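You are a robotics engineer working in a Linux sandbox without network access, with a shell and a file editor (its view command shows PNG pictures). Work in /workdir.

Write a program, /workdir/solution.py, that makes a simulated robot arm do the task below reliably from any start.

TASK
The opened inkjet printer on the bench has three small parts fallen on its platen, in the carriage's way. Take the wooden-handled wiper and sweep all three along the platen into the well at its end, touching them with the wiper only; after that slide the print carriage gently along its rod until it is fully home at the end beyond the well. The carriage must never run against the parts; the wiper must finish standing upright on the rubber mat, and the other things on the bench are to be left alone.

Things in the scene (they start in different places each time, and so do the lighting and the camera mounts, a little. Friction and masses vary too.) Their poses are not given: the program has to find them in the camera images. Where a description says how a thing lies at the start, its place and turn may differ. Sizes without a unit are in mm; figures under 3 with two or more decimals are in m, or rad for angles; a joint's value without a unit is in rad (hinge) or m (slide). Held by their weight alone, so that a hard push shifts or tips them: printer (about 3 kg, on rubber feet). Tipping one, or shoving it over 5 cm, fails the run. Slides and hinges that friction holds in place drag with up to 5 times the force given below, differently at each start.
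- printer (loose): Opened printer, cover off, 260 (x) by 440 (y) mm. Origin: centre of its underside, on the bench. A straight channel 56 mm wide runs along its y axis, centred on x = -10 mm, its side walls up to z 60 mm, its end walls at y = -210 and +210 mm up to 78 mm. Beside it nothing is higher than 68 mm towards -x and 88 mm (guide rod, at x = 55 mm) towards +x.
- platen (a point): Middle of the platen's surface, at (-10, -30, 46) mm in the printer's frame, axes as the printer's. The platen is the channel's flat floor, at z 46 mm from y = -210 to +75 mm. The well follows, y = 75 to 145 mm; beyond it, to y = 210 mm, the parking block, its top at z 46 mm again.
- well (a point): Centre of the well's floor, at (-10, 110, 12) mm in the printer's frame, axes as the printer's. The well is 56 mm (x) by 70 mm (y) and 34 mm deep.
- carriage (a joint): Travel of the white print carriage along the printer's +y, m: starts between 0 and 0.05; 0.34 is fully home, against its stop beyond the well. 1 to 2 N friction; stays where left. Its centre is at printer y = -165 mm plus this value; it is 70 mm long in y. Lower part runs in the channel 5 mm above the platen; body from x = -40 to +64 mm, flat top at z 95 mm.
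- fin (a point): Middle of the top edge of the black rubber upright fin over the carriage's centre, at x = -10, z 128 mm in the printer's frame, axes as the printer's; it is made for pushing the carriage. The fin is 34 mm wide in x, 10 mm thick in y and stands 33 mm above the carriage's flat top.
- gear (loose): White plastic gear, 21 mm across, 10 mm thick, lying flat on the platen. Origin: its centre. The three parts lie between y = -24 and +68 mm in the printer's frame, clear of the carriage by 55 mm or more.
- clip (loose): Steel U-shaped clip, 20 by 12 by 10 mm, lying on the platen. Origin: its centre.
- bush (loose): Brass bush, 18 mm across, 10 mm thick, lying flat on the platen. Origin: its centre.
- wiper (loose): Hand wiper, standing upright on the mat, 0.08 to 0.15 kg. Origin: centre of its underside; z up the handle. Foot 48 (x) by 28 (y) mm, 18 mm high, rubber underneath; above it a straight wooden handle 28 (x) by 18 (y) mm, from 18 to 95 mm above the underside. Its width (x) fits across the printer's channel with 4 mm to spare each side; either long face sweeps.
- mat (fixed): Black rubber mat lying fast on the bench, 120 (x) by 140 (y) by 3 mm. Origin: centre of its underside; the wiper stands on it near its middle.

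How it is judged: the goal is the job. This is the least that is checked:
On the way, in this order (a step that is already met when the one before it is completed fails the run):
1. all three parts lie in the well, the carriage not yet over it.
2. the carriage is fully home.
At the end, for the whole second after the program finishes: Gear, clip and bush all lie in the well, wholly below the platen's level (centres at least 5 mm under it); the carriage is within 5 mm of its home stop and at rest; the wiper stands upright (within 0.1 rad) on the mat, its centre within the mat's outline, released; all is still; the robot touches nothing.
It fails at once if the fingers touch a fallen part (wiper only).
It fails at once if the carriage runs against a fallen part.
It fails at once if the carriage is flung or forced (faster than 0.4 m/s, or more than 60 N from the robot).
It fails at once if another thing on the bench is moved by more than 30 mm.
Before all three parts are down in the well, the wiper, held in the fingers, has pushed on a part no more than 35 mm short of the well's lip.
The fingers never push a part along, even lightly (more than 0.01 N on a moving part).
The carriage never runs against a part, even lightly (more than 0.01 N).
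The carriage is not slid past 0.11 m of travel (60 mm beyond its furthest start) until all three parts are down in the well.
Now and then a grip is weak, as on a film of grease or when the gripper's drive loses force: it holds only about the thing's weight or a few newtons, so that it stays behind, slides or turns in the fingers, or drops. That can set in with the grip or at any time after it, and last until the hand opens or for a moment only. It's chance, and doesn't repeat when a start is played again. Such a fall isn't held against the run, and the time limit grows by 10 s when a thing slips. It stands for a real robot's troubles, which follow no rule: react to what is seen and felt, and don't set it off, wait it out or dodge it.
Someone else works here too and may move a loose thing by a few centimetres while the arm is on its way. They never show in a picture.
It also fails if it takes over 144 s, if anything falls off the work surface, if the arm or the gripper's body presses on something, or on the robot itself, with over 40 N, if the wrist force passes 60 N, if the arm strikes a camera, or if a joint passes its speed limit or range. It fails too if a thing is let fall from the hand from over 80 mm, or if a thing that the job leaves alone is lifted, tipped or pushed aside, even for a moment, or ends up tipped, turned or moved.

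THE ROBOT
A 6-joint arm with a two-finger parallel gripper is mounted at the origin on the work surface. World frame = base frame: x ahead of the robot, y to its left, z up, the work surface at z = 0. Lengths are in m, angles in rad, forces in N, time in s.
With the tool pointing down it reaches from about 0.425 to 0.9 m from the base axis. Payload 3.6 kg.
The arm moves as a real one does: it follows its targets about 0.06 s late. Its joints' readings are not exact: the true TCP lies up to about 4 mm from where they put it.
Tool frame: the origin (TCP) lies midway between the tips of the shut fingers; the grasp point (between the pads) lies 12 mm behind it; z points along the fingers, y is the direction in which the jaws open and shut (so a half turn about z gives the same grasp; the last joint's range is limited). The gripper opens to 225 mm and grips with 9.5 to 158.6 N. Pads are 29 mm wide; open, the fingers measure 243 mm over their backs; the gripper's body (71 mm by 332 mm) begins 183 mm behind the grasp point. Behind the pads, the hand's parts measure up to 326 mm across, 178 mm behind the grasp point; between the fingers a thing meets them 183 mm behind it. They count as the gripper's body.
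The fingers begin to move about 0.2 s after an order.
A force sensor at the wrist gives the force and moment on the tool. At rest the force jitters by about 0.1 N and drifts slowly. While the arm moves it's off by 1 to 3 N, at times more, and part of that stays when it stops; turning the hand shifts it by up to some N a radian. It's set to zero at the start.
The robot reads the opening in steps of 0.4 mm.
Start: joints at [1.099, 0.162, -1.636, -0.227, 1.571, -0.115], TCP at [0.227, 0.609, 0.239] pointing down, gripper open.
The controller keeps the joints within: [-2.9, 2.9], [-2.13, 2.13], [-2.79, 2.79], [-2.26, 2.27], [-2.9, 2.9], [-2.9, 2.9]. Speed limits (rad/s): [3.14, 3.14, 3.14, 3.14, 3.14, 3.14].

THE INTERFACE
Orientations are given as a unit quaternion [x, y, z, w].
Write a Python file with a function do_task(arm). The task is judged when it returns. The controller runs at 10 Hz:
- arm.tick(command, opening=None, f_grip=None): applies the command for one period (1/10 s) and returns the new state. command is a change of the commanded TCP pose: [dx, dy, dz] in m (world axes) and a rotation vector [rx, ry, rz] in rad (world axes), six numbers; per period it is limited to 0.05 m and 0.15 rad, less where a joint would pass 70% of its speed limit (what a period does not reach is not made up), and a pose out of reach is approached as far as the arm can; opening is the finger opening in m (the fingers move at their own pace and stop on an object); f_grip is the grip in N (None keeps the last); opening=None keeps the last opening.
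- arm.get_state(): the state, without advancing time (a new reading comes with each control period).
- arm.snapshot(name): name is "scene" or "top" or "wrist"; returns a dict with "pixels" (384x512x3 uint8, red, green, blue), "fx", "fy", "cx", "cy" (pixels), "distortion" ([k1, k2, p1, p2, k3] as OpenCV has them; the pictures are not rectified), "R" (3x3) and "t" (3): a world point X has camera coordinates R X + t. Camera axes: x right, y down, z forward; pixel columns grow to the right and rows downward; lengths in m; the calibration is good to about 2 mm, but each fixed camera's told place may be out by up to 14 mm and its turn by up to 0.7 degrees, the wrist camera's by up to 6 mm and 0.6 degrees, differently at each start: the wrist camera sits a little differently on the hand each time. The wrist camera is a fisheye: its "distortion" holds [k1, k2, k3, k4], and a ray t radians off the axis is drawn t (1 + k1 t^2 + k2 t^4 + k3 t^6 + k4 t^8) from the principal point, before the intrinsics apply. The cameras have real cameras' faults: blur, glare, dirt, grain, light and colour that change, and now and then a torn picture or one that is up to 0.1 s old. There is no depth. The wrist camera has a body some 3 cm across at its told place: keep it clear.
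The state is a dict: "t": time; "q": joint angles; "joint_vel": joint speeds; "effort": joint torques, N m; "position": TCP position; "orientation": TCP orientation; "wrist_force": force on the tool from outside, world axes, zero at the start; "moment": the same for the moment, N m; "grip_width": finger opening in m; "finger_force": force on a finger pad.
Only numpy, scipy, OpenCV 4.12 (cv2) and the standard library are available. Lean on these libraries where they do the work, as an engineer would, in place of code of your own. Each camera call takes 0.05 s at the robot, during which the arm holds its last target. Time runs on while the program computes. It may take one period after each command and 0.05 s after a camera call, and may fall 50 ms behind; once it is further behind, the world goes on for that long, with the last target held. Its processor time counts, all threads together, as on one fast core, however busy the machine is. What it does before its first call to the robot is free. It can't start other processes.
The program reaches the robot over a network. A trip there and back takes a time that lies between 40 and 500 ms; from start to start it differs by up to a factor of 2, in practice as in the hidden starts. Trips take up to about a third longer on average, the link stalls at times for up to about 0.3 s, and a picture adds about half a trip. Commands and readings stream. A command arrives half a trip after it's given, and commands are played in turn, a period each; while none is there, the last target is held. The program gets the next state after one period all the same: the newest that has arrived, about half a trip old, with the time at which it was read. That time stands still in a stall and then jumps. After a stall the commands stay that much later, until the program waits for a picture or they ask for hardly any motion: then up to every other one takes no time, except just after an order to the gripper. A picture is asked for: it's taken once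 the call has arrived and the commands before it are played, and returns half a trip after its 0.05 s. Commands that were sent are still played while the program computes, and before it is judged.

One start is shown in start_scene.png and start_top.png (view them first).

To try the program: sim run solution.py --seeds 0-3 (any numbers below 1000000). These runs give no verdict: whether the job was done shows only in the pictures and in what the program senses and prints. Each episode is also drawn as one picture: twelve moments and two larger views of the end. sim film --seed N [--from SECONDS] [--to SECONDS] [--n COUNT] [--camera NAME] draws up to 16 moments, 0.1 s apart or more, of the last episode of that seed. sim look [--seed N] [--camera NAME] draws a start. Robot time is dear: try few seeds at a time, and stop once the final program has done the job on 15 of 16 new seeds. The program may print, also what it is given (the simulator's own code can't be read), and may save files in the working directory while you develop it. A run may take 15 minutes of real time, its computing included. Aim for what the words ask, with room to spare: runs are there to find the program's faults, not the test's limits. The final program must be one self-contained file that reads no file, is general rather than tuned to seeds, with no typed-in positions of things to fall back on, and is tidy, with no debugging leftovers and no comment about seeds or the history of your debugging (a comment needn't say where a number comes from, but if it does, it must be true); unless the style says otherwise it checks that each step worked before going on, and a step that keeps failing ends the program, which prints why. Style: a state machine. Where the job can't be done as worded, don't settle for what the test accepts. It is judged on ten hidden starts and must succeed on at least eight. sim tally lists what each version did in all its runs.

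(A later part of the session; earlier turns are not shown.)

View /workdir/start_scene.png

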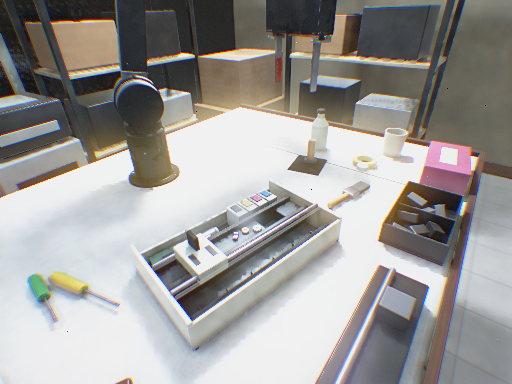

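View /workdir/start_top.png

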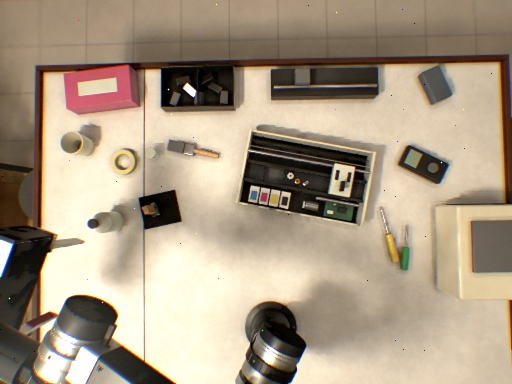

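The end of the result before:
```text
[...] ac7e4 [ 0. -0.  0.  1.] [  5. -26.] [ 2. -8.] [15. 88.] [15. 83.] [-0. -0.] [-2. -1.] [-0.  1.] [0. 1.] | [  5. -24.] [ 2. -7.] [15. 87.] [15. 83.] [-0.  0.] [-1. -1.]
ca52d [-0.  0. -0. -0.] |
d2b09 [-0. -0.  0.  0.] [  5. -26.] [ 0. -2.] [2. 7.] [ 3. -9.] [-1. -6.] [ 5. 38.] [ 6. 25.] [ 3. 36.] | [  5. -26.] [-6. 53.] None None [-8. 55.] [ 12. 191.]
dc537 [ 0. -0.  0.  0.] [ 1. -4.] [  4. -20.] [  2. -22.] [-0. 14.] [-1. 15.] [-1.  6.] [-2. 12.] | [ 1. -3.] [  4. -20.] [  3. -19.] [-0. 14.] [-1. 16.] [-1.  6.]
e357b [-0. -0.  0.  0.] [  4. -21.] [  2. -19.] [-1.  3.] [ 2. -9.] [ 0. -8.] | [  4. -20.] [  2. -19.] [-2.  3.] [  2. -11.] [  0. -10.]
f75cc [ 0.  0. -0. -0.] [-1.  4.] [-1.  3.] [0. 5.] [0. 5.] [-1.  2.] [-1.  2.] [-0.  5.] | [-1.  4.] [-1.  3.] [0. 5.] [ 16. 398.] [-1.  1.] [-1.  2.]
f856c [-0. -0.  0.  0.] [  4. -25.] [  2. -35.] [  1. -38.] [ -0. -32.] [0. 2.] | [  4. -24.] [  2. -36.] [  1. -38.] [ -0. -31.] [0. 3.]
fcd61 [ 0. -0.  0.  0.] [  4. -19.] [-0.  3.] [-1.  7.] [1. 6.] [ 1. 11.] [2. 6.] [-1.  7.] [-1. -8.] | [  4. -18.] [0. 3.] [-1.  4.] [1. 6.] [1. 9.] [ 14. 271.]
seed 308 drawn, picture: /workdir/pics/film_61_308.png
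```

View /workdir/pics/film_61_308.png

```bash
cd /workdir; cat solution.py | sed -n 1,520p
```

```bash
cd /workdir; cat solution.py | sed -n '521,$p'
```

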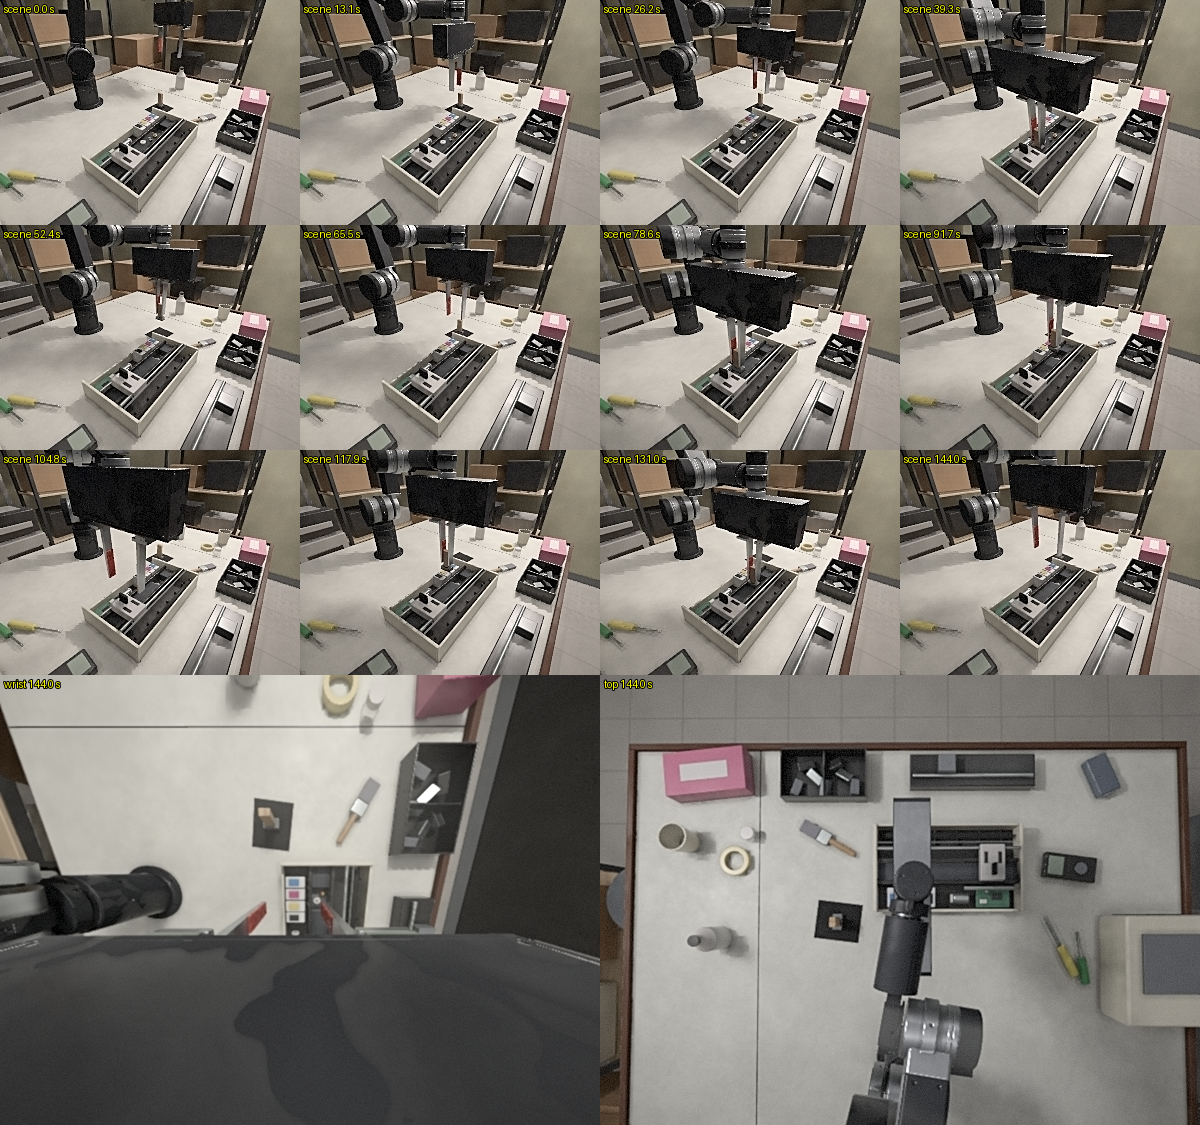

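```text
"""Sweep three fallen parts into a printer's well with a wiper, then push the carriage home.

The top camera finds the printer and the mat roughly. The wrist camera, whose mount is first
calibrated on the mat, measures everything else by fitting edge models to its pictures.
Moves near things are slow and watch the wrist force. Units are m, rad, N and s unless marked mm.
"""
from collections import Counter, deque

import cv2
import numpy as np
from scipy.ndimage import map_coordinates, percentile_filter
from scipy.optimize import least_squares
from scipy.spatial.transform import Rotation

cv2.setNumThreads(1)

MM = 0.001
PERIOD = 0.1
UP = np.array([0.0, 0.0, 1.0])

# Printer, in its own frame.
PRINTER_HALF = 0.130, 0.220
CHANNEL_X = -0.010
PLATEN_Z = 0.046
WALL_Z = 0.060
PARTS_FROM_Y = -0.024
PART_RADIUS = 0.011
LIP_Y = 0.075
WELL_END_Y = 0.145
WELL_Z = 0.012
CARRIAGE_Y = -0.165
CARRIAGE_HALF = 0.035
CARRIAGE_Z = 0.095
FIN_HALF = 0.005
HOME = 0.340

# Wiper and mat.
MAT_HALF = 0.060, 0.070
MAT_Z = 0.003
FOOT_HALF = 0.014
HANDLE_WIDTH = 0.028
HANDLE_BOX = np.array([[-14, -9, 18], [14, 9, 95]]) * MM
HANDLE_HALF = 0.0385
# Fallen on its broad or its narrow side: the handle's box (x along it), and its droop from foot to end.
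FALLEN = [(np.array([[-38.5, -14, 2.5], [38.5, 14, 20.5]]) * MM, 0.065),
          (np.array([[-38.5, -9, 5], [38.5, 9, 33]]) * MM, 0.13)]

# How the hand works.
PAD_HALF = 0.015
GRIP_FORCE = 15.0
GRIP_Z = 0.036          # finger tips above the wiper's underside
PIVOT_Z = 0.056         # the height on the wiper about which it turns in a weak grip
CARRY_Z = 0.100         # wiper's underside while it is carried
HOVER_Z = 0.135         # finger tips passing over the standing wiper
LOOK_Z = 0.170          # finger tips passing over the printer
PUSH_Z = 0.117, 0.105   # finger tips on the fin, at no travel and at home
SWEEP_GAP = 0.0045      # between the wiper and the platen
SWEEP_END_Y = LIP_Y - 0.005     # wiper's centre: its face is past the lip, its weight still over the platen
WIDE, OPEN, NARROW = 0.120, 0.085, 0.064     # finger openings


class StepFailed(Exception):
    """A step did not work; `retry` is the state to go on from, if not the same one."""

    def __init__(self, why, retry=None):
        super().__init__(why)
        self.retry = retry


# ---------------------------------------------------------------- geometry

def turn(yaw):
    return Rotation.from_euler("z", yaw)


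def down(yaw, lean):
    """Hand pointing down with its camera's side along the heading `yaw`, the fingers swung that way by `lean`."""
    return Rotation.from_euler("ZXY", (yaw, np.pi, lean))


def wrap(angle, period=2 * np.pi):
    return (angle + period / 2) % period - period / 2


def place(pose, points):
    """Points of a thing that stands at pose (x, y, z, yaw, ...), in world coordinates."""
    return np.asarray(points, float) @ turn(pose[3]).as_matrix().T + pose[:3]


def unplace(pose, point):
    """A world point in the frame of a thing that stands at `pose`."""
    return turn(pose[3]).inv().apply(point - pose[:3])


def in_hand(grip, points):
    """Points of the held wiper relative to the finger tips, in the axes it would have upright.

    `grip` begins with its shift along the pads, its slide down between them, and its tilt.
    """
    shift, slide, tilt = grip[:3]
    tilted = Rotation.from_rotvec((tilt, 0, 0)).apply(np.reshape(points, (-1, 3)) + [0, shift, -PIVOT_Z - slide])
    return (tilted + [0, 0, PIVOT_Z - GRIP_Z]).reshape(np.shape(points))


def edge(a, b, count):
    """Samples of an edge (mm), bright on its left: each a point and a point just further on."""
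    a, b = np.array(a, float), np.array(b, float)
    length = np.linalg.norm(b - a)
    points = a + np.linspace(2.5 / length, 1 - 2.5 / length, count)[:, None] * (b - a)
    return np.stack([points, points + (b - a) / length], 1) * MM


def rectangle(x0, x1, y0, y1, z, count, bright=True):
    corners = [(x0, y0, z), (x1, y0, z), (x1, y1, z), (x0, y1, z)][::1 if bright else -1]
    return np.concatenate([edge(corners[i - 1], corners[i], count) for i in range(4)])


def far_edges(edges, eye):
    """Of a raised block's top edges, those whose equally bright side face is hidden from `eye`."""
    along = (edges[:, 1] - edges[:, 0]) / MM
    sight = eye - edges[:, 0]
    return edges[along[:, 1] * sight[:, 0] - along[:, 0] * sight[:, 1] < 0.005]


def box_outline(box, eye):
    """Edge samples of the silhouette of a bright box, seen from `eye` in the box's frame."""
    sides = set()
    for axis in range(3):
        for high in (0, 1):
            if (eye[axis] - box[high, axis]) * (2 * high - 1) > 0:
                ring = [tuple(np.roll((high, u, v), axis)) for u, v in ((0, 0), (1, 0), (1, 1), (0, 1))]
                ring = ring if high else ring[::-1]
                sides |= {(ring[i - 1], ring[i]) for i in range(4)}
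    return np.concatenate([edge(box[a, range(3)] / MM, box[b, range(3)] / MM, 8)
                           for a, b in sorted(sides) if (b, a) not in sides])


# What the printer shows from above (mm); the cartridges, labels and marks were measured in pictures.
CARTRIDGES = [(-115.5, -61, 38.6 + 36 * i, 70.9 + 36 * i) for i in range(4)]
LABELS = [(-107.3, -77.7, 45 + 36 * i, 64 + 36 * i) for i in range(4)]
CARRIAGE_TOP = (-40, 64, -35, 35)
CARRIAGE_MARKS = [(8.7, 41.4, -26, -15.3), (8.7, 41.4, 14, 24.7)]
PRINTER_BLOCKS = np.concatenate([rectangle(*r, 63.7, 5) for r in CARTRIDGES]
                                + [edge((-48, 30, 60), (-48, -70, 60), 12),
                                   edge((28, -70, 60), (28, 130, 60), 30)])
PRINTER_MARKS = np.concatenate([rectangle(*r, 63.7, 5, bright=False) for r in LABELS])
CARRIAGE_BLOCK = rectangle(*CARRIAGE_TOP, 95, 12)
CARRIAGE_MARK_EDGES = np.concatenate([rectangle(*r, 95, 5, bright=False) for r in CARRIAGE_MARKS])
MAT_EDGES = rectangle(-60, 60, -70, 70, 3, 16, bright=False)
HANDLE_ENDS = np.concatenate([edge((-8, -9, 95), (8, -9, 95), 10), edge((8, 9, 18), (-8, 9, 18), 10)])

# Sketches for template matching: rectangles (mm) with their brightness, the first being the frame.
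PRINTER_SKETCH = ([((-145, 145, -235, 235), 1.0), ((-122, 122, -208, 208), 0.15), ((50, 60, -208, 208), 0.6),
                   ((-40, 64, -175, -105), 0.7)]
                  + [(r, 1.0) for r in CARTRIDGES] + [(r, 0.4) for r in LABELS])
CARTRIDGE_SKETCH = ([((-118, 70, -40, 190), 0.15), ((51, 59, -40, 190), 0.6)]
                    + [(r, 1.0) for r in CARTRIDGES] + [(r, 0.4) for r in LABELS])
CARRIAGE_SKETCH = [((-46, 70, -45, 45), 0.15), (CARRIAGE_TOP, 1.0), ((-27, 7, -7, 7), 0.15)] + [
    (r, 0.15) for r in CARRIAGE_MARKS]
MAT_SKETCH = [((-80, 80, -90, 90), 1.0), ((-60, 60, -70, 70), 0.1), ((-20, 20, -20, 20), 0.3)]


# ---------------------------------------------------------------- vision

class View:
    """One picture with its camera model; `mount` corrects the camera's told turn and place."""

    def __init__(self, shot, mount=np.zeros(6)):
        self.K = np.array([[shot["fx"], 0, shot["cx"]], [0, shot["fy"], shot["cy"]], [0, 0, 1]])
        self.distortion = np.asarray(shot["distortion"], float)
        self.fisheye = len(self.distortion) == 4
        self.told = np.asarray(shot["R"], float), np.asarray(shot["t"], float)
        self.set_mount(mount)
        rgb = cv2.GaussianBlur(shot["pixels"].astype(np.float32), (0, 0), 0.7)
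        rgb /= np.maximum(np.percentile(rgb[20:230:3, 100:412:3], 85, axis=(0, 1)), 1).astype(np.float32)
        red, blue = rgb[..., 0], rgb[..., 2]
        self.white = rgb.min(2)                                 # dark for anything black or coloured
        self.grey = rgb.mean(2)
        self.wood = red - 0.7 * blue                            # the handle outshines both mat and bench
        self.tan = np.maximum(red - blue, 0) / (red + 0.3)      # the handle, lit or shaded, against any grey
        self.free = np.ones(self.white.shape, np.uint8)

    def set_mount(self, mount):
        fix = Rotation.from_rotvec(mount[:3]).as_matrix()
        self.R, self.t = fix @ self.told[0], fix @ self.told[1] + mount[3:]
        self.eye = -self.R.T @ self.t

    def mask_hand(self, position, rotation, width):
        """Mark the pixels that the fingers and the gripper's body cover."""
        for side in (-1, 1):
            finger = [(x, side * (width / 2 + y), z) for x in (-0.015, 0.015)
                      for y, z in ((-0.006, 0), (0.012, 0), (-0.004, -0.18), (0.02, -0.18))]
            outline = self.project(rotation.apply(finger) + position)
            cv2.fillConvexPoly(self.free, cv2.convexHull(outline.astype(np.int32)), 0)
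        self.free[252:] = 0

    def project(self, points):
        local = (points.reshape(-1, 3) @ self.R.T + self.t)[None]
        model = cv2.fisheye if self.fisheye else cv2
        pixels = model.projectPoints(local, np.zeros(3), np.zeros(3), self.K, self.distortion)[0]
        return pixels.reshape(points.shape[:-1] + (2,))

    def plan(self, image, pose, z, extent, cell):
        """The plane at height z in the frame `pose`, resampled: columns along x, rows along y."""
        x0, x1, y0, y1 = extent
        origin, right, ahead = place(pose, [(x0, y0, z), (x0 + cell, y0, z), (x0, y0 + cell, z)])
        to_ray = self.R @ np.column_stack([right - origin, ahead - origin, origin - self.eye])
        size = round((x1 - x0) / cell) + 1, round((y1 - y0) / cell) + 1
        model = cv2.fisheye if self.fisheye else cv2
        maps = model.initUndistortRectifyMap(self.K, self.distortion, np.linalg.inv(to_ray), np.eye(3), size,
                                             cv2.CV_32FC1)
        return cv2.remap(image, *maps, cv2.INTER_LINEAR, borderMode=cv2.BORDER_REPLICATE)

    def find_edges(self, image, edges, reach, contrast=0.012):
        """Search across each projected edge sample: (pixels found, normals, found, in sight)."""
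        pixels = self.project(edges)
        start, along = pixels[:, 0], pixels[:, 1] - pixels[:, 0]
        along /= np.linalg.norm(along, axis=1, keepdims=True) + 1e-9
        normal = np.column_stack([-along[:, 1], along[:, 0]])
        steps = np.arange(-reach - 1, reach + 1.1, 0.5)
        grid = (start[:, None, None] + steps[:, None, None] * normal[:, None, None]
                + np.array([-1, 0, 1])[:, None] * along[:, None, None])
        profile = map_coordinates(image, [grid[..., 1], grid[..., 0]], order=1, mode="nearest").mean(2)
        fall = profile[:, :-2] - profile[:, 2:]
        best = fall.argmax(1)
        inner = best.clip(1, fall.shape[1] - 2)
        a, b, c = (fall[np.arange(len(best)), inner + k] for k in (-1, 0, 1))
        offset = steps[inner + 1] + (0.25 * (a - c) / np.minimum(a - 2 * b + c, -1e-9)).clip(-0.5, 0.5)
        in_sight = map_coordinates(self.free, [start[:, 1], start[:, 0]], order=0) > 0
        return start + offset[:, None] * normal, normal, in_sight & (best == inner) & (b > contrast), in_sight


def match_sketch(view, sketch, pose, z, span, yaws, cell, detail=None):
    """Best place for a sketch within `span` (x, y) of `pose`, over turns `yaws`: (pose, score).

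    With `detail`, only contrast on that scale counts, so that shadows and glare do not.
    """
    def local(image):
        if detail is None:
            return image
        image = np.log(image + 0.1)
        return image - cv2.GaussianBlur(image, (0, 0), detail / cell)

    x0, x1, y0, y1 = np.array(sketch[0][0]) * MM
    fine = np.zeros((round((y1 - y0) / MM), round((x1 - x0) / MM)), np.float32)
    for bounds, shade in sketch:
        left, right, near, far = np.round(bounds - np.array([x0, x0, y0, y0]) / MM).astype(int).clip(0)
        fine[near:far, left:right] = shade
    template = local(cv2.resize(fine, None, fx=MM / cell, fy=MM / cell, interpolation=cv2.INTER_AREA))
    extent = (x0 - span[0] + cell / 2, x1 + span[0], y0 - span[1] + cell / 2, y1 + span[1])
    best = None, -1.0
    for yaw in yaws:
        frame = np.r_[pose[:3], pose[3] + yaw]
        plan = local(view.plan(view.white, frame, z, extent, cell))
        scores = cv2.matchTemplate(plan, template, cv2.TM_CCOEFF_NORMED)
        _, score, _, (col, row) = cv2.minMaxLoc(scores)
        if score > best[1]:
            best = np.r_[place(frame, (col * cell - span[0], row * cell - span[1], 0)), frame[3]], score
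    return best


def fit_edges(views, channel, samples, to_world, guess, spread, reaches, remount=False, glow=0.3, contrast=0.012):
    """Fit parameters so that model edges land on the pictures' edges.

    samples(view, parameters) gives the edge samples to look for, to_world(parameters, samples) places
    them, and `spread` says how far each parameter may be from its guess. With `remount`, the last six
    parameters are the camera's mount. Returns the parameters and, per view, the share of edges that fit.
    """
    guess, spread = np.append(guess, 0.0), np.append(spread, glow)   # plus the glow of bright areas, in pixels

    def placed(view, values, local):
        if remount:
            view.set_mount(values[-7:-1])
        return to_world(values[:-1], local)

    def misses(values):
        return [((view.project(placed(view, values, local[:, 0])) - pixels) * normal).sum(1)[found] + values[-1]
                for view, local, (pixels, normal, found, _) in zip(views, models, matches)]

    steps = np.zeros(len(guess))
    for reach in reaches:
        values = guess + steps * spread
        models = [samples(view, values[:-1]) for view in views]
        matches = [view.find_edges(getattr(view, channel), placed(view, values, local), reach, contrast)
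                   for view, local in zip(views, models)]
        steps = least_squares(lambda s: np.concatenate(misses(guess + s * spread) + [0.3 * s]), steps,
                              loss="soft_l1" if reach > 3 else "cauchy", f_scale=0.5, max_nfev=8).x
    values = guess + steps * spread
    shares = [np.sum(abs(miss) < 0.8) / max(match[3].sum(), 10) for miss, match in zip(misses(values), matches)]
    return values[:-1], np.array(shares)


def survey(view):
    """Rough poses of the printer and the mat, from the top camera."""
    middle = np.array([0.55, 0.0, 0.0, 0.0])    # of the area searched, which covers the arm's reach ahead
    poses = []
    for name, sketch, z, period in (("printer", PRINTER_SKETCH, WALL_Z, 2 * np.pi), ("mat", MAT_SKETCH, 0.0, np.pi)):
        pose, _ = match_sketch(view, sketch, middle, z, (0.48, 0.48), np.arange(-period / 2, period / 2, 0.13), 0.008)
        fine = np.arange(-0.14, 0.15, 0.02)     # tried also the other way round, which looks much the same
        pose, score = match_sketch(view, sketch, pose, z, (0.024, 0.024), np.r_[fine, fine + period / 2], 0.003)
        if score < 0.5:
            raise StepFailed(f"the top camera shows no {name}")
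        poses.append(pose)
    return poses


def calibrate(views, mat):
    """The mat's pose and the wrist camera's mount, from views of the mat with the hand turned about."""
    starts = [match_sketch(view, MAT_SKETCH, mat, MAT_Z, (0.05, 0.05), np.arange(-0.12, 0.13, 0.03), 0.002)[0]
              for view in views]
    values, shares = fit_edges(views, "grey", lambda view, values: MAT_EDGES, place,
                               np.r_[np.median(starts, 0), np.zeros(6)],
                               [0.02, 0.02, 1e-4, 0.1] + [0.006] * 3 + [0.004] * 3, (10, 5, 2, 2), remount=True)
    return values[:4], values[4:], shares


def locate_printer(view, guess, travel, travel_span):
    """The printer's pose and the carriage's travel, which lies within `travel_span` of `travel`."""
    def samples(view, values):
        eye = unplace(values, view.eye)
        shift = np.array([0, CARRIAGE_Y + values[4], 0])
        fixed = np.concatenate([far_edges(PRINTER_BLOCKS, eye), PRINTER_MARKS])
        moving = np.concatenate([far_edges(CARRIAGE_BLOCK, eye - shift), CARRIAGE_MARK_EDGES])
        return np.concatenate([np.pad(part, ((0, 0), (0, 0), (0, 1)), constant_values=rides)
                               for rides, part in enumerate((fixed, moving))])

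    def to_world(values, local):
        return place(values, local[..., :3] + local[..., 3:] * [0, CARRIAGE_Y + values[4], 0])

    def refine(pose):
        start = travel
        if travel_span:
            frame = np.r_[place(pose, (0, CARRIAGE_Y + travel, 0)), pose[3]]
            found, _ = match_sketch(view, CARRIAGE_SKETCH, frame, CARRIAGE_Z, (0.006, travel_span), [0.0], 0.002)
            start += unplace(frame, found[:3])[1]
        values, shares = fit_edges([view], "white", samples, to_world, np.r_[pose, start],
                                   [0.01, 0.01, 0.001, 0.05, 0.01 if travel_span else 1e-4], (4, 3, 2, 2))
        return values, shares[0]

    carriage = np.add(CARRIAGE_TOP, np.array([0, 0, 1, 1]) * (CARRIAGE_Y + travel) / MM), 0.9
    matched, _ = match_sketch(view, CARTRIDGE_SKETCH + [carriage], guess, WALL_Z, (0.07, 0.07),
                              np.arange(-0.3, 0.31, 0.03), 0.002, detail=0.012)
    values, share = max(refine(matched), refine(guess), key=lambda fit: fit[1])
    if share < 0.7:
        raise StepFailed(f"the printer is not recognised ({share:.0%} of its edges fit)")
    if travel_span:
        marks = place(values, CARRIAGE_MARK_EDGES + [0, CARRIAGE_Y + values[4], 0])
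        if view.find_edges(view.white, marks, 1.5)[2].mean() < 0.5:
            raise StepFailed("the carriage is not recognised")
    return np.r_[values[:2], 0.0, values[3]], values[4]


def find_parts(view, printer, from_y):
    """The y of each part on the platen beyond `from_y`: a spot brighter than nearly all of a ring around it."""
    extent = (CHANNEL_X - 0.026, CHANNEL_X + 0.026, from_y, LIP_Y + 0.008)
    platen = view.plan(view.grey, printer, PLATEN_Z + 0.007, extent, MM)
    ring = cv2.circle(np.zeros((29, 29), np.uint8), (14, 14), 14, 1)
    around = percentile_filter(platen, 75, footprint=ring, mode="nearest")
    standing_out = (cv2.blur(platen, (9, 9)) - around) / (around + 0.15)
    peaks = (standing_out == cv2.dilate(standing_out, np.ones((15, 15), np.uint8))) & (standing_out > 0.2)
    ys = from_y + np.nonzero(peaks[:, 4:-4])[0] * MM
    return list(ys[ys < LIP_Y - 0.006])     # a part down in the well can show just at the lip


def locate_handle(view, channel, box, guess, span, floor_under):
    """Find the wooden handle as `box`, within `span` of `guess`, on the surface that floor_under(points) gives.

    Returns its pose and the share of its outline that fits, which is 0 if nothing stands out.
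    """
    corners, middle = np.stack(np.meshgrid(*box.T), -1).reshape(-1, 3), box.mean(0)
    offsets = np.arange(-span, span + MM, 0.002)
    spots = np.stack(np.meshgrid(offsets, offsets, [0.0]), -1).reshape(-1, 3) + guess[:3]
    spots[:, 2] = floor_under(spots)
    spots = spots[np.isfinite(spots[:, 2])]
    if not len(spots):
        return guess, 0.0
    likely = np.exp(-0.5 * (np.linalg.norm(spots[:, :2] - guess[:2], axis=1) / span) ** 2)
    pixels = view.project(spots + middle).clip(0, np.array(view.wood.shape[::-1]) - 1)
    low, high = np.maximum(pixels.min(0).astype(int) - 30, 0), pixels.max(0).astype(int) + 30
    image = getattr(view, channel)
    wood = np.where(view.free, image, np.median(image))[low[1]:high[1], low[0]:high[0]]
    pose = guess
    for _ in range(2):      # the outline depends on the place, so search again with that of the first find
        anchor, best = view.project(pose[:3] + middle), (-1.0, pose)
        for yaw in np.arange(0, np.pi, np.pi / 16):
            shape = np.zeros((61, 61), np.uint8)
            outline = view.project(place(np.r_[pose[:3], yaw], corners)) - anchor + 30
            cv2.fillConvexPoly(shape, cv2.convexHull(np.round(outline * 16).astype(np.int32)), 1, shift=4)
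            ring = cv2.dilate(shape, np.ones((7, 7), np.uint8)) - shape
            contrast = cv2.filter2D(wood, -1, np.float32(shape / shape.sum() - ring / ring.sum()))
            scores = map_coordinates(contrast, (pixels - low).T[::-1], order=1) * likely
            if scores.max() > best[0]:
                best = scores.max(), np.r_[spots[scores.argmax()], yaw]
        score, pose = best
    pose, shares = fit_edges([view], channel, lambda view, values: box_outline(box, unplace(values, view.eye)),
                             place, pose, [0.01, 0.01, 1e-4, 0.3], (3, 2, 2))
    return pose, shares[0] if score > 0.06 else 0.0


def locate_fallen(view, guess, span, floor_under, least_share):
    """The fallen wiper: the pose of its handle (x towards the foot), the handle's box and its droop."""
    fits = [locate_handle(view, "tan", box, guess, span, floor_under) + (box, droop) for box, droop in FALLEN]
    pose, share, box, droop = max(fits, key=lambda fit: fit[1])
    if share < least_share:
        return None

    def foot_contrast(end):     # the foot differs from everything around it; bare bench or mat does not
        spots = [(end * (HANDLE_HALF + ahead), side, box[1, 2] + 0.008)
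                 for ahead, side in ((0.009, 0), (0.04, 0), (0.009, 0.04), (0.009, -0.04))]
        shades = map_coordinates(view.grey, view.project(place(pose, spots)).T[::-1], order=1, mode="nearest")
        return abs(shades[1:] - shades[0]).min()

    return pose + [0, 0, 0, np.pi * (foot_contrast(-1) > foot_contrast(1))], box, droop


def seen_without_wood(views, mat, points):
    """Which points some of the views show, with nothing wood-coloured near them in any of them."""
    over_mat = place(mat, [(x, y, z) for x in (-0.06, 0.06) for y in (-0.07, 0.07) for z in (0, 0.1)])
    seen, wood = np.zeros((2, len(points)), bool)
    for view in views:
        clear = cv2.fillConvexPoly(view.free.copy(), cv2.convexHull(view.project(over_mat).astype(np.int32)), 0)
        tan = cv2.dilate(cv2.blur(view.tan * clear, (5, 5)), np.ones((11, 11), np.uint8))
        pixels = view.project(points).T[::-1]
        seen |= map_coordinates(clear, pixels, order=0) > 0
        wood |= map_coordinates(tan, pixels, order=0) > 0.09
    return seen & ~wood


def locate_in_hand(view, position, yaw, grip, spread):
    """How the wiper sits in the fingers, from the handle's two ends in the picture; None if not seen.

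    The parameters are those of in_hand, then how much thicker the handle looks than it is. Two ends
    settle two of them: `spread` says which.
    """
    def to_world(values, local):
        grown = local + np.sign(local) * [0, values[3], 0]
        return place(np.r_[position, yaw - np.pi / 2], in_hand(values, grown))

    def refine(guess):
        values, shares = fit_edges([view], "tan", lambda *_: HANDLE_ENDS, to_world, guess, spread, (3, 2),
                                   glow=0.01, contrast=0.008)
        inside, outside = shade(values, -0.004), shade(values, 0.004)
        return values if shares[0] > 0.57 and np.all(inside - outside > np.maximum(0.025, 0.3 * inside)) else None

    def shade(values, beyond):      # of a band along each end
        pixels = view.project(to_world(values + [0, 0, 0, beyond], HANDLE_ENDS[:, 0]))
        return np.median(map_coordinates(view.tan, pixels.T[::-1], order=1).reshape(2, -1), axis=1)

    def ends(values):
        return view.project(to_world(values, np.array([[0, 9, 18], [0, -9, 95]]) * MM))

    near = refine(grip)
    if near is not None:
        return near
    # It has moved a long way: take the stretch of rows between the fingers that holds the most wood.
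    column, top = round(ends(grip)[:, 0].mean()), 150
    profile = view.tan[top:255, column - 5:column + 6].mean(1)
    total = np.r_[0, np.cumsum(profile - 0.35 * np.percentile(profile, 88))]
    rows = np.add(np.unravel_index(np.triu(total - total[:, None]).argmax(), (len(total),) * 2), top - 0.5)
    steps = least_squares(lambda s: np.r_[ends(grip + s * spread)[:, 1] - rows, 0.3 * s], np.zeros(4)).x
    return refine(grip + steps * spread)


# ---------------------------------------------------------------- motion

def resists(direction, limit):
    """A test for Hand.push: the force against a move in `direction` has grown by `limit`."""
    return lambda forces: -forces[-1] @ direction > limit


class Hand:
    """The arm as a hand that points down, with the commanded pose kept here."""

    def __init__(self, arm):
        self.arm = arm
        self.state = arm.get_state()
        self.position = np.array(self.state["position"], float)
        self.rotation = Rotation.from_quat(self.state["orientation"])
        self.mount = np.zeros(6)
        self.forces = deque([np.zeros(3)], maxlen=3)
        self.last_held = self.position      # where the fingers last pressed on something

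    @property
    def yaw(self):
        x, y, _ = self.rotation.apply((1, 0, 0))
        return np.arctan2(y, x)

    def tick(self, command, opening=None):
        self.state = self.arm.tick(command, opening, None if opening is None else GRIP_FORCE)
        self.forces.append(np.array(self.state["wrist_force"]))
        if self.state["finger_force"] > 1.0:
            self.last_held = np.array(self.state["position"])

    def step(self, position, rotation):
        command = np.r_[position - self.position, (rotation * self.rotation.inv()).as_rotvec()]
        self.position, self.rotation = np.array(position, float), rotation
        self.tick(command)

    def wait(self, seconds):
        for _ in range(round(seconds / PERIOD)):
            self.tick(np.zeros(6))

    def settle(self):
        """Wait until the readings show the arm at rest at its target, making up any motion that was lost."""
        for _ in range(20):
            self.wait(PERIOD)
            still = np.abs(self.state["joint_vel"]).max() < 0.02
            if still and np.linalg.norm(self.state["position"] - self.position) < 0.003:
                return
        if still and self.forces[-1][2] < 8.0:
            target, wanted = self.position, self.rotation
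            self.position = np.array(self.state["position"], float)
            self.rotation = Rotation.from_quat(self.state["orientation"])
            self.move(target, speed=0.1)
            self.step(target, wanted)

    def move(self, target, yaw=None, lean=0.0, speed=0.3, stop=None):
        """Go straight to `target`, gathering and losing speed smoothly. False if stop() cut it short."""
        start, rotation, shift = self.position, self.rotation, np.asarray(target) - self.position
        swing, tilt = 0.0, np.zeros(3)
```

```text
        if yaw is not None:     # headings are counted from the arm's direction, to keep the last joint in range
            before, after = np.arctan2(start[1], start[0]), np.arctan2(target[1], target[0])
            swing = after + wrap(yaw - after) - before - wrap(self.yaw - before)
            tilt = (down(self.yaw, lean) * rotation.inv()).as_rotvec()
        distance = np.linalg.norm(shift)
        cruise = max(distance / speed, abs(swing) / 1.35, np.linalg.norm(tilt) / 0.8, PERIOD)
        ramp = min(cruise, max(distance / cruise / 0.5, abs(swing) / cruise / 2.5,
                               np.linalg.norm(tilt) / cruise / 1.5))
        rates = np.convolve(np.ones(int(np.ceil(cruise / PERIOD))), np.ones(int(ramp / PERIOD) + 1))
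        for share in np.cumsum(rates) / rates.sum():
            self.step(start + share * shift, turn(share * swing) * Rotation.from_rotvec(share * tilt) * rotation)
            if stop and stop():
                return False
        return True

    def push(self, target, speed, felt, slack=0.0015):
        """Move towards `target` until felt(the changes of force so far) says stop; True if the way was free.

        The readings come late, so after a stop the target is drawn back to where the force was felt.
        """
        heading = (target - self.position) / max(np.linalg.norm(target - self.position), 1e-9)
        rest, forces = np.mean(self.forces, 0), []

        def stop():
            forces.append(self.forces[-1] - rest)
            return felt(np.array(forces))

        if self.move(target, speed=speed, stop=stop):
            for _ in range(15):
                self.wait(PERIOD)
                if stop():
                    break
                if (target - self.state["position"]) @ heading < slack:
                    return True
            else:
                return True
        self.move(self.position - heading * max((self.position - self.state["position"]) @ heading, 0), speed=0.1)
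        return False

    def descend(self, z, speed, limit):
        """Go down to z; False if the hand meets `limit` more force on the way, or is already bearing down."""
        def felt(forces):
            return forces[-1, 2] > limit or self.forces[-1][2] > limit + 6.0

        return self.push(np.r_[self.position[:2], z], speed, felt)

    def fingers(self, opening, wait=True):
        """Order an opening and, with `wait`, return the width at which the fingers stop."""
        self.tick(np.zeros(6), opening)
        widths = [self.state["grip_width"]]
        for _ in range(30 if wait else 0):
            read_at = self.state["t"]
            self.wait(PERIOD)
            if self.state["t"] > read_at + PERIOD / 2:      # else the link has stalled
                widths.append(self.state["grip_width"])
            if abs(widths[-1] - opening) < 0.002 or (
                    len(widths) > 4 and np.ptp(widths[-3:]) < 0.0005 and abs(widths[-1] - widths[0]) > 0.005):
                break
        return widths[-1]

    def look(self):
        """A wrist picture, taken once the arm has come to rest."""
        self.wait(0.5)
        view = View(self.arm.snapshot("wrist"), self.mount)
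        self.state = self.arm.get_state()
        view.mask_hand(self.position, self.rotation, self.state["grip_width"])
        return view


# ---------------------------------------------------------------- the task

class Job:
    """The state machine: each state is a method that returns the next state or raises StepFailed."""

    MAX_FAILURES = 4

    def __init__(self, arm):
        self.hand = Hand(arm)
        self.printer = self.mat = self.wiper = None     # poses: x, y, z, yaw
        self.travel = 0.025         # of the carriage; to begin with, the middle of its starting range
        self.pushed_from = None     # its travel before the last push
        self.first_part_y = PARTS_FROM_Y
        self.grip = None            # how the held wiper was last seen to sit: see locate_in_hand
        self.stand = None           # the nearest place where the held wiper can be stood
        self.first_views = []       # the bench around the mat before anything was touched
        self.fallen = None          # see locate_fallen
        self.doubted = False        # has a grip been renewed only because the camera could not make it out?
        self.swept = False

    def run(self):
        state, failures = self.survey_bench, Counter()
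        while state:
            name = state.__name__
            print(f"{self.hand.state['t']:5.1f} s  {name}")
            try:
                state = state()
            except StepFailed as failure:
                failures[name] += 1
                print(f"         {failure}")
                if failures[name] >= self.MAX_FAILURES:
                    print(f"Giving up: {name} keeps failing ({failure}).")
                    return
                state = failure.retry or state
        print("Done: the platen is swept clear, the carriage is home and the wiper stands on the mat.")

    # ---- shared by the states

    def channel(self, y, z):
        """A point over the channel's centre line."""
        return place(self.printer, (CHANNEL_X, y, z))

    @property
    def heading(self):
        """The hand's yaw over the printer: jaws across the channel, camera towards the well."""
        return self.printer[3] + np.pi / 2

    @property
    def along(self):
        """The channel's direction, towards the well."""
        return turn(self.printer[3]).apply((0, 1, 0))

    @property
    def mat_bearing(self):
        return np.arctan2(self.mat[1], self.mat[0])

    @property
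    def carriage_front(self):
        return CARRIAGE_Y + self.travel + CARRIAGE_HALF

    @property
    def entry_y(self):
        """Where the wiper goes down: behind the parts, but no nearer to the carriage than to them."""
        return max(self.first_part_y - FOOT_HALF - 0.013, (self.carriage_front + self.first_part_y) / 2)

    def floor_under(self, points):
        """Height of the surface on which a wiper would stand at each point; NaN where there is none."""
        x, y, _ = unplace(self.printer, points).T
        on_mat = np.all(abs(unplace(self.mat, points)[..., :2]) < MAT_HALF, axis=-1)
        in_printer = (abs(x) < PRINTER_HALF[0]) & (abs(y) < PRINTER_HALF[1])
        in_channel = in_printer & (abs(x - CHANNEL_X) < 0.012)
        in_well = in_channel & (LIP_Y + 0.005 < y) & (y < WELL_END_Y)
        return np.select([in_well, in_channel, in_printer, on_mat], [WELL_Z, PLATEN_Z, np.nan, MAT_Z], 0.0)

    def floor_for_search(self, points):
        """As floor_under, but without the parts of the bench where other wooden things could be taken for it."""
        floor = self.floor_under(points)
        bare = seen_without_wood(self.first_views, self.mat, points * [1, 1, 0] + 0.012 * UP)
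        return np.where((floor == 0) & ~bare, np.nan, floor)

    def see_wiper(self, span):
        for _ in range(2):
            pose, share = locate_handle(self.hand.look(), "wood", HANDLE_BOX, self.wiper, span, self.floor_for_search)
            if share > 0.6:
                return self.note_wiper(pose, pose[3])
        raise StepFailed("no standing wiper is seen", None if self.grip is None else self.find_fallen_wiper)

    def note_wiper(self, point, yaw):
        self.wiper = np.r_[point[:2], np.nan_to_num(self.floor_under(point[:3]), nan=PLATEN_Z), yaw]

    def tips_for(self, foot):
        """Where the finger tips must be for the wiper's underside to be at `foot`."""
        return foot + (GRIP_Z + max(self.grip[1], 0.0)) * UP

    def rise(self, z):
        if self.hand.position[2] < z - MM:
            self.hand.move(np.r_[self.hand.position[:2], z], speed=0.12)

    def look_at_printer(self, y):
        """Measure the printer and its carriage with the hand empty, the fingers over the channel at y."""
        self.hand.fingers(WIDE, wait=False)
        self.rise(LOOK_Z)
        self.hand.move(self.channel(y, LOOK_Z), self.heading)
        view = self.hand.look()
        self.printer, self.travel = locate_printer(view, self.printer, self.travel, 0.04)
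        return view

    def parts_on_platen(self, view, from_y):
        parts = find_parts(view, self.printer, from_y)
        self.first_part_y = min([PARTS_FROM_Y] + [y - PART_RADIUS for y in parts])
        return parts

    def empty(self):
        return self.hand.state["grip_width"] < HANDLE_WIDTH / 2

    def weak(self):
        return self.hand.state["finger_force"] < 0.7 * GRIP_FORCE

    def require_wiper(self):
        if self.empty():
            self.note_wiper(self.hand.last_held, self.hand.yaw - np.pi / 2)
            raise StepFailed("the wiper is no longer in the fingers", self.find_wiper)

    def trust_fingers(self):
        """The camera cannot make out the held handle. If a fresh grip has not helped, go by feel alone."""
        trust, self.doubted = self.doubted, True
        if trust:
            print("         the camera cannot make out the held wiper: going by feel")
        return trust

    def check_grip(self):
        """Look, and make sure the wiper still sits in the fingers as it was taken. Returns the view."""
        hand = self.hand
        for _ in range(2):      # a second picture confirms bad news
            view = hand.look()
            self.require_wiper()
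            grip = locate_in_hand(view, hand.position, hand.yaw, self.grip, [1e-5, 0.03, 0.3, 1e-5])
            if grip is not None and abs(grip[1]) < 0.01 and abs(grip[2]) < 0.08 and not self.weak():
                return view
        if grip is not None:
            self.grip = grip
        elif not self.weak() and self.trust_fingers():
            return view
        raise StepFailed(f"the grip is not sound (slid {self.grip[1] / MM:.0f} mm, tilted {self.grip[2]:.2f} rad, "
                         f"{hand.state['finger_force']:.0f} N)", self.stand_wiper)

    def carry(self, foot, yaw):
        """Take the wiper at carrying height to above `foot`."""
        target = self.tips_for(np.r_[foot[:2], CARRY_Z])
        self.rise(target[2])
        self.hand.move(target, yaw, speed=0.22, stop=self.empty)
        self.require_wiper()

    # ---- the states

    def survey_bench(self):
        self.hand.fingers(OPEN, wait=False)
        self.printer, self.mat = survey(View(self.hand.arm.snapshot("top")))
        return self.calibrate_camera

    def calibrate_camera(self):
        """View the fixed mat with the hand turned about, at two heights and from one side."""
        hand, views, high = self.hand, [], 0.26
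        self.rise(high)
        for z, swing, back in ((high, 1.2, 0.0), (high, -1.9, 0.06), (HOVER_Z, -1.9, 0.0), (HOVER_Z, -0.35, 0.03),
                               (HOVER_Z, 1.2, 0.02), (LOOK_Z, 1.2, 0.22)):
            yaw = self.mat_bearing + swing
            if z == LOOK_Z:
                hand.fingers(0.0, wait=False)   # this view also records the bench, so they should hide little
            hand.move(place(np.r_[self.mat[:3], yaw], (-back, 0, z)), yaw)
            views.append(hand.look())
        mat, mount, shares = calibrate(views, self.mat)
        if np.sort(shares)[1] < 0.55:     # the printer may hide one side
            raise StepFailed("the views of the mat do not agree", self.survey_bench)
        self.mat, hand.mount, self.first_views = mat, mount, views
        self.wiper = np.r_[mat[:2], MAT_Z, mat[3]]
        return self.inspect_printer

    def inspect_printer(self):
        self.parts_on_platen(self.look_at_printer(-0.11), self.carriage_front + 0.015)
        return self.find_wiper

    def find_wiper(self):
        """Find the standing wiper and hover over it until it is seen to be between the fingers."""
        hand = self.hand
        hand.fingers(OPEN, wait=False)
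        height = HOVER_Z if self.wiper[2] <= MAT_Z else LOOK_Z + 0.01
        self.rise(height)
        hand.move(place(np.r_[self.wiper[:2], 0, self.heading], (-0.05, 0, height)), self.heading)
        self.see_wiper(0.08)
        for _ in range(3):
            aimed = self.wiper
            self.hover_over_wiper()
            self.see_wiper(0.06)
            if np.linalg.norm(self.wiper[:2] - aimed[:2]) < 0.006:
                return self.grip_wiper
        raise StepFailed("the wiper is not seen twice in one place")

    def hover_over_wiper(self):
        target = self.wiper[:3] + [0, 0, HANDLE_BOX[1, 2] + 0.015]
        yaw = self.heading + wrap(self.wiper[3] + np.pi / 2 - self.heading, np.pi)
        if abs(wrap(yaw - np.arctan2(target[1], target[0]))) > 2.65:    # the last joint would run out
            yaw += np.pi
        self.rise(target[2])
        self.hand.move(target, yaw)

    def grip_wiper(self):
        hand, floor = self.hand, self.wiper[2]
        hand.fingers(NARROW if floor > MAT_Z else OPEN, wait=False)
        self.hover_over_wiper()
        slide = WALL_Z + 0.008 - GRIP_Z - floor if floor == WELL_Z else 0.0     # fingers stay out of the well
        if not hand.descend(floor + GRIP_Z + slide, 0.05, 8.0):
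            raise StepFailed("the fingers met something on the way down", self.find_wiper)
        width = hand.fingers(0.0)
        expected = np.array([0, slide, 0, 0])
        grip = locate_in_hand(hand.look(), hand.position, hand.yaw, expected, [0.02, 1e-5, 1e-4, 0.002])
        if grip is not None and abs(grip[3]) > 0.004:   # not the handle's size, so not its two ends
            grip = None
        if grip is None and not self.empty() and self.trust_fingers():
            grip = expected
        if abs(width - HANDLE_WIDTH) > 0.003 or grip is None or abs(grip[0]) > 0.007:
            hand.fingers(NARROW)
            raise StepFailed(f"the fingers, {width / MM:.0f} mm apart, are not squarely on the handle",
                             self.find_wiper if width > HANDLE_WIDTH / 2 else self.find_fallen_wiper)
        if self.weak():
            hand.fingers(NARROW)
            raise StepFailed("the fingers do not press as hard as ordered", self.find_wiper)
        self.grip = grip
        self.stand = self.wiper[:3].copy() if floor != WELL_Z else np.r_[self.mat[:2], MAT_Z]
        return self.lift_wiper

    def lift_wiper(self):
        self.hand.move(self.tips_for(np.r_[self.hand.position[:2], CARRY_Z]), speed=0.12, stop=self.weak)
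        self.check_grip()
        return self.carry_to_mat if self.swept else self.carry_to_printer

    def carry_to_printer(self):
        """Bring the wiper over the channel and look again, in case anything was moved meanwhile."""
        for _ in range(3):
            self.stand = self.channel(self.entry_y, PLATEN_Z)
            self.carry(self.stand, self.heading)
            view = self.check_grip()
            self.printer, _ = locate_printer(view, self.printer, self.travel, 0)
            ahead = unplace(self.printer, self.hand.position)[1] + 0.012
            self.parts_on_platen(view, np.clip(ahead, self.carriage_front + 0.015, 0.03))
            if np.linalg.norm(self.channel(self.entry_y, PLATEN_Z) - self.stand) < 0.006:
                return self.lower_wiper
        raise StepFailed("the printer is not seen twice in one place")

    def lower_wiper(self):
        hand = self.hand
        if self.first_part_y - self.carriage_front < 2 * FOOT_HALF + 0.008:
            raise StepFailed("there is no room for the wiper between the carriage and the parts", self.carry_to_printer)
        self.stand = self.channel(self.entry_y, PLATEN_Z)
        self.carry(self.stand, self.heading)
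        free = (hand.descend(WALL_Z + 0.008 + GRIP_Z, 0.08, 8.0)
                and hand.descend(PLATEN_Z + SWEEP_GAP + GRIP_Z, 0.012, 4.0))
        self.check_grip()
        if free:
            return self.sweep
        if hand.position[2] - GRIP_Z > PLATEN_Z + 0.008:
            raise StepFailed("the wiper met something above the platen", self.lift_wiper)
        raise StepFailed("the wiper hangs lower than it was taken", self.stand_wiper)

    def sweep(self):
        """One stroke towards the well, cut short if the wiper jams or seems to rest on the platen."""
        hand = self.hand
        drag = UP - self.along      # a wiper that rests on the platen is borne up and held back

        def felt(forces):
            return (np.linalg.norm(forces[-1]) > 7.0 or self.weak()
                    or (len(forces) > 4 and forces[-4:].mean(0) @ drag > 1.2))

        def wiper_y():
            return unplace(self.printer, hand.position)[1]

        start = wiper_y()
        goal = min(start + 0.065, SWEEP_END_Y)
        hand.wait(0.3)
        rest = np.mean(hand.forces, 0)
        free = hand.push(self.tips_for(self.channel(goal, PLATEN_Z + SWEEP_GAP)), 0.035, felt)
        jammed = not free and np.linalg.norm(np.array(hand.forces) - rest, axis=1).max() > 7.0
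        if jammed or wiper_y() > SWEEP_END_Y - 0.002:
            self.swept = not jammed
            back = max(wiper_y() - 0.015, self.entry_y)
            hand.move(self.tips_for(self.channel(back, PLATEN_Z + SWEEP_GAP)), speed=0.04)
        try:
            self.check_grip()
        finally:    # a slipped wiper trails: it is to be stood where its foot is
            foot_y = wiper_y() + min(in_hand(self.grip, np.zeros(3))[1], 0.0)
            self.stand = self.channel(max(foot_y, self.entry_y), PLATEN_Z)
        if self.swept:
            return self.lift_wiper
        if jammed:
            raise StepFailed("the sweep jammed", self.lift_wiper)
        if wiper_y() < start + 0.003:
            raise StepFailed("the wiper drags", self.stand_wiper)
        return self.sweep

    def carry_to_mat(self):
        self.stand = np.r_[self.mat[:2], MAT_Z]
        self.carry(self.stand, self.heading)
        self.check_grip()
        return self.stand_wiper

    def stand_wiper(self):
        """Set the wiper down at the nearest safe place and let go: to be gripped afresh, or for good."""
        hand = self.hand
        target = self.tips_for(self.stand + 0.002 * UP)
        if np.linalg.norm(target[:2] - hand.position[:2]) > 0.05:
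            self.carry(self.stand, hand.yaw)
        hand.move(np.r_[target[:2], hand.position[2]], speed=0.04)
        hand.settle()
        slow_from = target[2] + (0.018 if self.stand[2] > MAT_Z else 0.008)
        free = hand.position[2] <= slow_from or hand.descend(slow_from, 0.08, 8.0)
        if free and hand.position[2] > target[2]:
            hand.descend(target[2], 0.012, 3.0)
        hand.fingers(NARROW)
        self.wiper = np.r_[self.stand, hand.yaw - np.pi / 2]
        return self.check_wiper if self.swept and self.stand[2] == MAT_Z else self.find_wiper

    def find_fallen_wiper(self):
        """Look for the wiper lying on the bench or the mat."""
        hand = self.hand

        def open_floor(points):
            floor = self.floor_for_search(points)
            return np.where(floor <= MAT_Z, floor, np.nan)

        guess = self.wiper
        hand.fingers(OPEN, wait=False)
        for back, z, span, least in ((0.14, 0.24, 0.17, 0.25), (0.08, LOOK_Z, 0.04, 0.75)):    # wide, then from above
            self.rise(LOOK_Z)
            hand.move(place(np.r_[guess[:2], 0, self.heading], (-back, 0, z)), self.heading)
            self.fallen = locate_fallen(hand.look(), guess, span, open_floor, least)
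            if self.fallen is None:
                raise StepFailed("the wiper is not seen lying where it could be picked up", self.find_wiper)
            guess = self.fallen[0]
        return self.lay_wiper_on_mat

    def lay_wiper_on_mat(self):
        """Take the fallen wiper from above and lay it on the mat, across the arm's direction."""
        hand, (pose, box, _) = self.hand, self.fallen
        facing = np.cos(pose[3] - np.arctan2(pose[1], pose[0])) > -0.5      # else the last joint would run out
        flip = 0.0 if facing else np.pi
        spot = place(pose, (0.006, 0, box[0, 2] + 0.005))
        hand.fingers(NARROW, wait=False)
        hand.move(np.r_[spot[:2], CARRY_Z], pose[3] + flip)
        hand.settle()
        if not hand.descend(spot[2], 0.05, 6.0):
            raise StepFailed("the fingers met something beside the fallen wiper", self.find_fallen_wiper)
        self.close_on_fallen_wiper()
        self.rise(CARRY_Z + 0.01)
        hand.move(np.r_[self.mat[:2], hand.position[2]], self.mat_bearing + np.pi / 2 + flip, speed=0.2)
        self.require_wiper()
        hand.descend(spot[2] - pose[2] + MAT_Z + 0.003, 0.08, 8.0)
        hand.fingers(NARROW)
        self.note_wiper(self.mat, self.printer[3])
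        return self.raise_wiper

    def close_on_fallen_wiper(self):
        width = self.hand.fingers(0.0)
        self.hand.wait(0.3)
        if abs(width - 2 * self.fallen[1][1, 1]) > 0.012 or self.empty() or self.weak():
            self.hand.fingers(NARROW)
            self.rise(HOVER_Z)
            raise StepFailed("the fingers have no firm hold of the fallen wiper", self.find_fallen_wiper)

    def raise_wiper(self):
        """Grip the lying wiper aslant and turn it upright. The hand leans only to the printer's side, which is low."""
        hand, (_, box, droop) = self.hand, self.fallen
        side, yaw, slant = np.sign(np.sin(hand.yaw - self.mat_bearing)), hand.yaw, 0.85
        above = np.r_[self.mat[:2], HOVER_Z]
        hand.move(np.r_[self.mat[:2], 0.04], speed=0.1)
        hand.move(hand.position, yaw, side * slant)
        hand.settle()
        hand.descend(MAT_Z + box[0, 2] + 0.004 + PAD_HALF * np.sin(slant), 0.02, 6.0)
        self.close_on_fallen_wiper()
        self.rise(0.07)
        hand.move(above, yaw)
        hand.move(above, yaw + np.pi)
        hand.move(above, yaw + np.pi, side * (slant - np.pi / 2 - droop))
        hand.settle()
        held = not self.empty()
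        gripped_at = HANDLE_BOX[:, 2].mean() - 0.006
        if held and hand.descend(MAT_Z + gripped_at + 0.012, 0.06, 8.0):
            hand.descend(MAT_Z + gripped_at + 0.004, 0.01, 2.5)
        hand.fingers(NARROW)
        self.rise(HOVER_Z)
        hand.move(above, hand.yaw)
        hand.settle()
        if not held:
            raise StepFailed("the wiper fell again", self.find_wiper)
        return self.check_wiper if self.swept else self.find_wiper

    def check_wiper(self):
        self.rise(HOVER_Z)
        self.hand.fingers(OPEN, wait=False)
        self.see_wiper(0.06)
        if np.any(abs(unplace(self.mat, self.wiper[:3])[:2]) > np.array(MAT_HALF) - 0.02):
            raise StepFailed("the wiper does not stand well on the mat", self.find_wiper)
        return self.check_platen

    def check_platen(self):
        view = self.look_at_printer(-0.11)
        if self.parts_on_platen(view, self.carriage_front + 0.015):
            self.swept = False
            raise StepFailed("something still lies on the platen", self.find_wiper)
        return self.push_carriage

    def push_carriage(self):
        """Push the fin with the shut fingers, creeping the last few mm until the stop is felt."""
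        hand = self.hand

        def at_fin(travel):
            # The tips sink as they go: rubbing down the fin presses the printer onto its feet.
            return self.channel(CARRIAGE_Y + travel - FIN_HALF - PAD_HALF, np.interp(travel, (0, HOME), PUSH_Z))

        self.pushed_from, start = self.travel, at_fin(self.travel - 0.012)
        hand.fingers(0.0, wait=False)
        hand.move(np.r_[start[:2], 0.15], self.heading)
        hand.fingers(0.0)
        hand.settle()
        if not hand.descend(start[2], 0.04, 6.0):
            raise StepFailed("the fingers met something behind the fin", self.check_carriage)
        hand.move(at_fin(self.travel - 0.004), speed=0.02)
        if self.travel > HOME - 0.004 or hand.push(at_fin(HOME - 0.004), 0.07, resists(self.along, 16.0), slack=0.003):
            hand.wait(0.3)
            hand.push(at_fin(HOME + 0.003), 0.002, resists(self.along, 2.5), slack=0.003)
        self.travel = unplace(self.printer, hand.position)[1] - CARRIAGE_Y + FIN_HALF + PAD_HALF
        hand.move(hand.position - 0.015 * self.along, speed=0.05)
        self.rise(LOOK_Z)
        return self.check_carriage

    def check_carriage(self):
        try:
            self.look_at_printer(np.clip(CARRIAGE_Y + self.travel - 0.08, -0.11, 0.05))
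        except StepFailed:      # perhaps it did not come along: look for it where it was pushed from next
            self.travel, self.pushed_from = self.pushed_from, self.travel
            raise
        if self.travel < HOME - 0.002:
            raise StepFailed(f"the carriage is {(HOME - self.travel) / MM:.0f} mm short of home", self.push_carriage)
        print(f"         carriage seen at {self.travel / MM:.1f} mm")
        return None


def do_task(arm):
    Job(arm).run()
```

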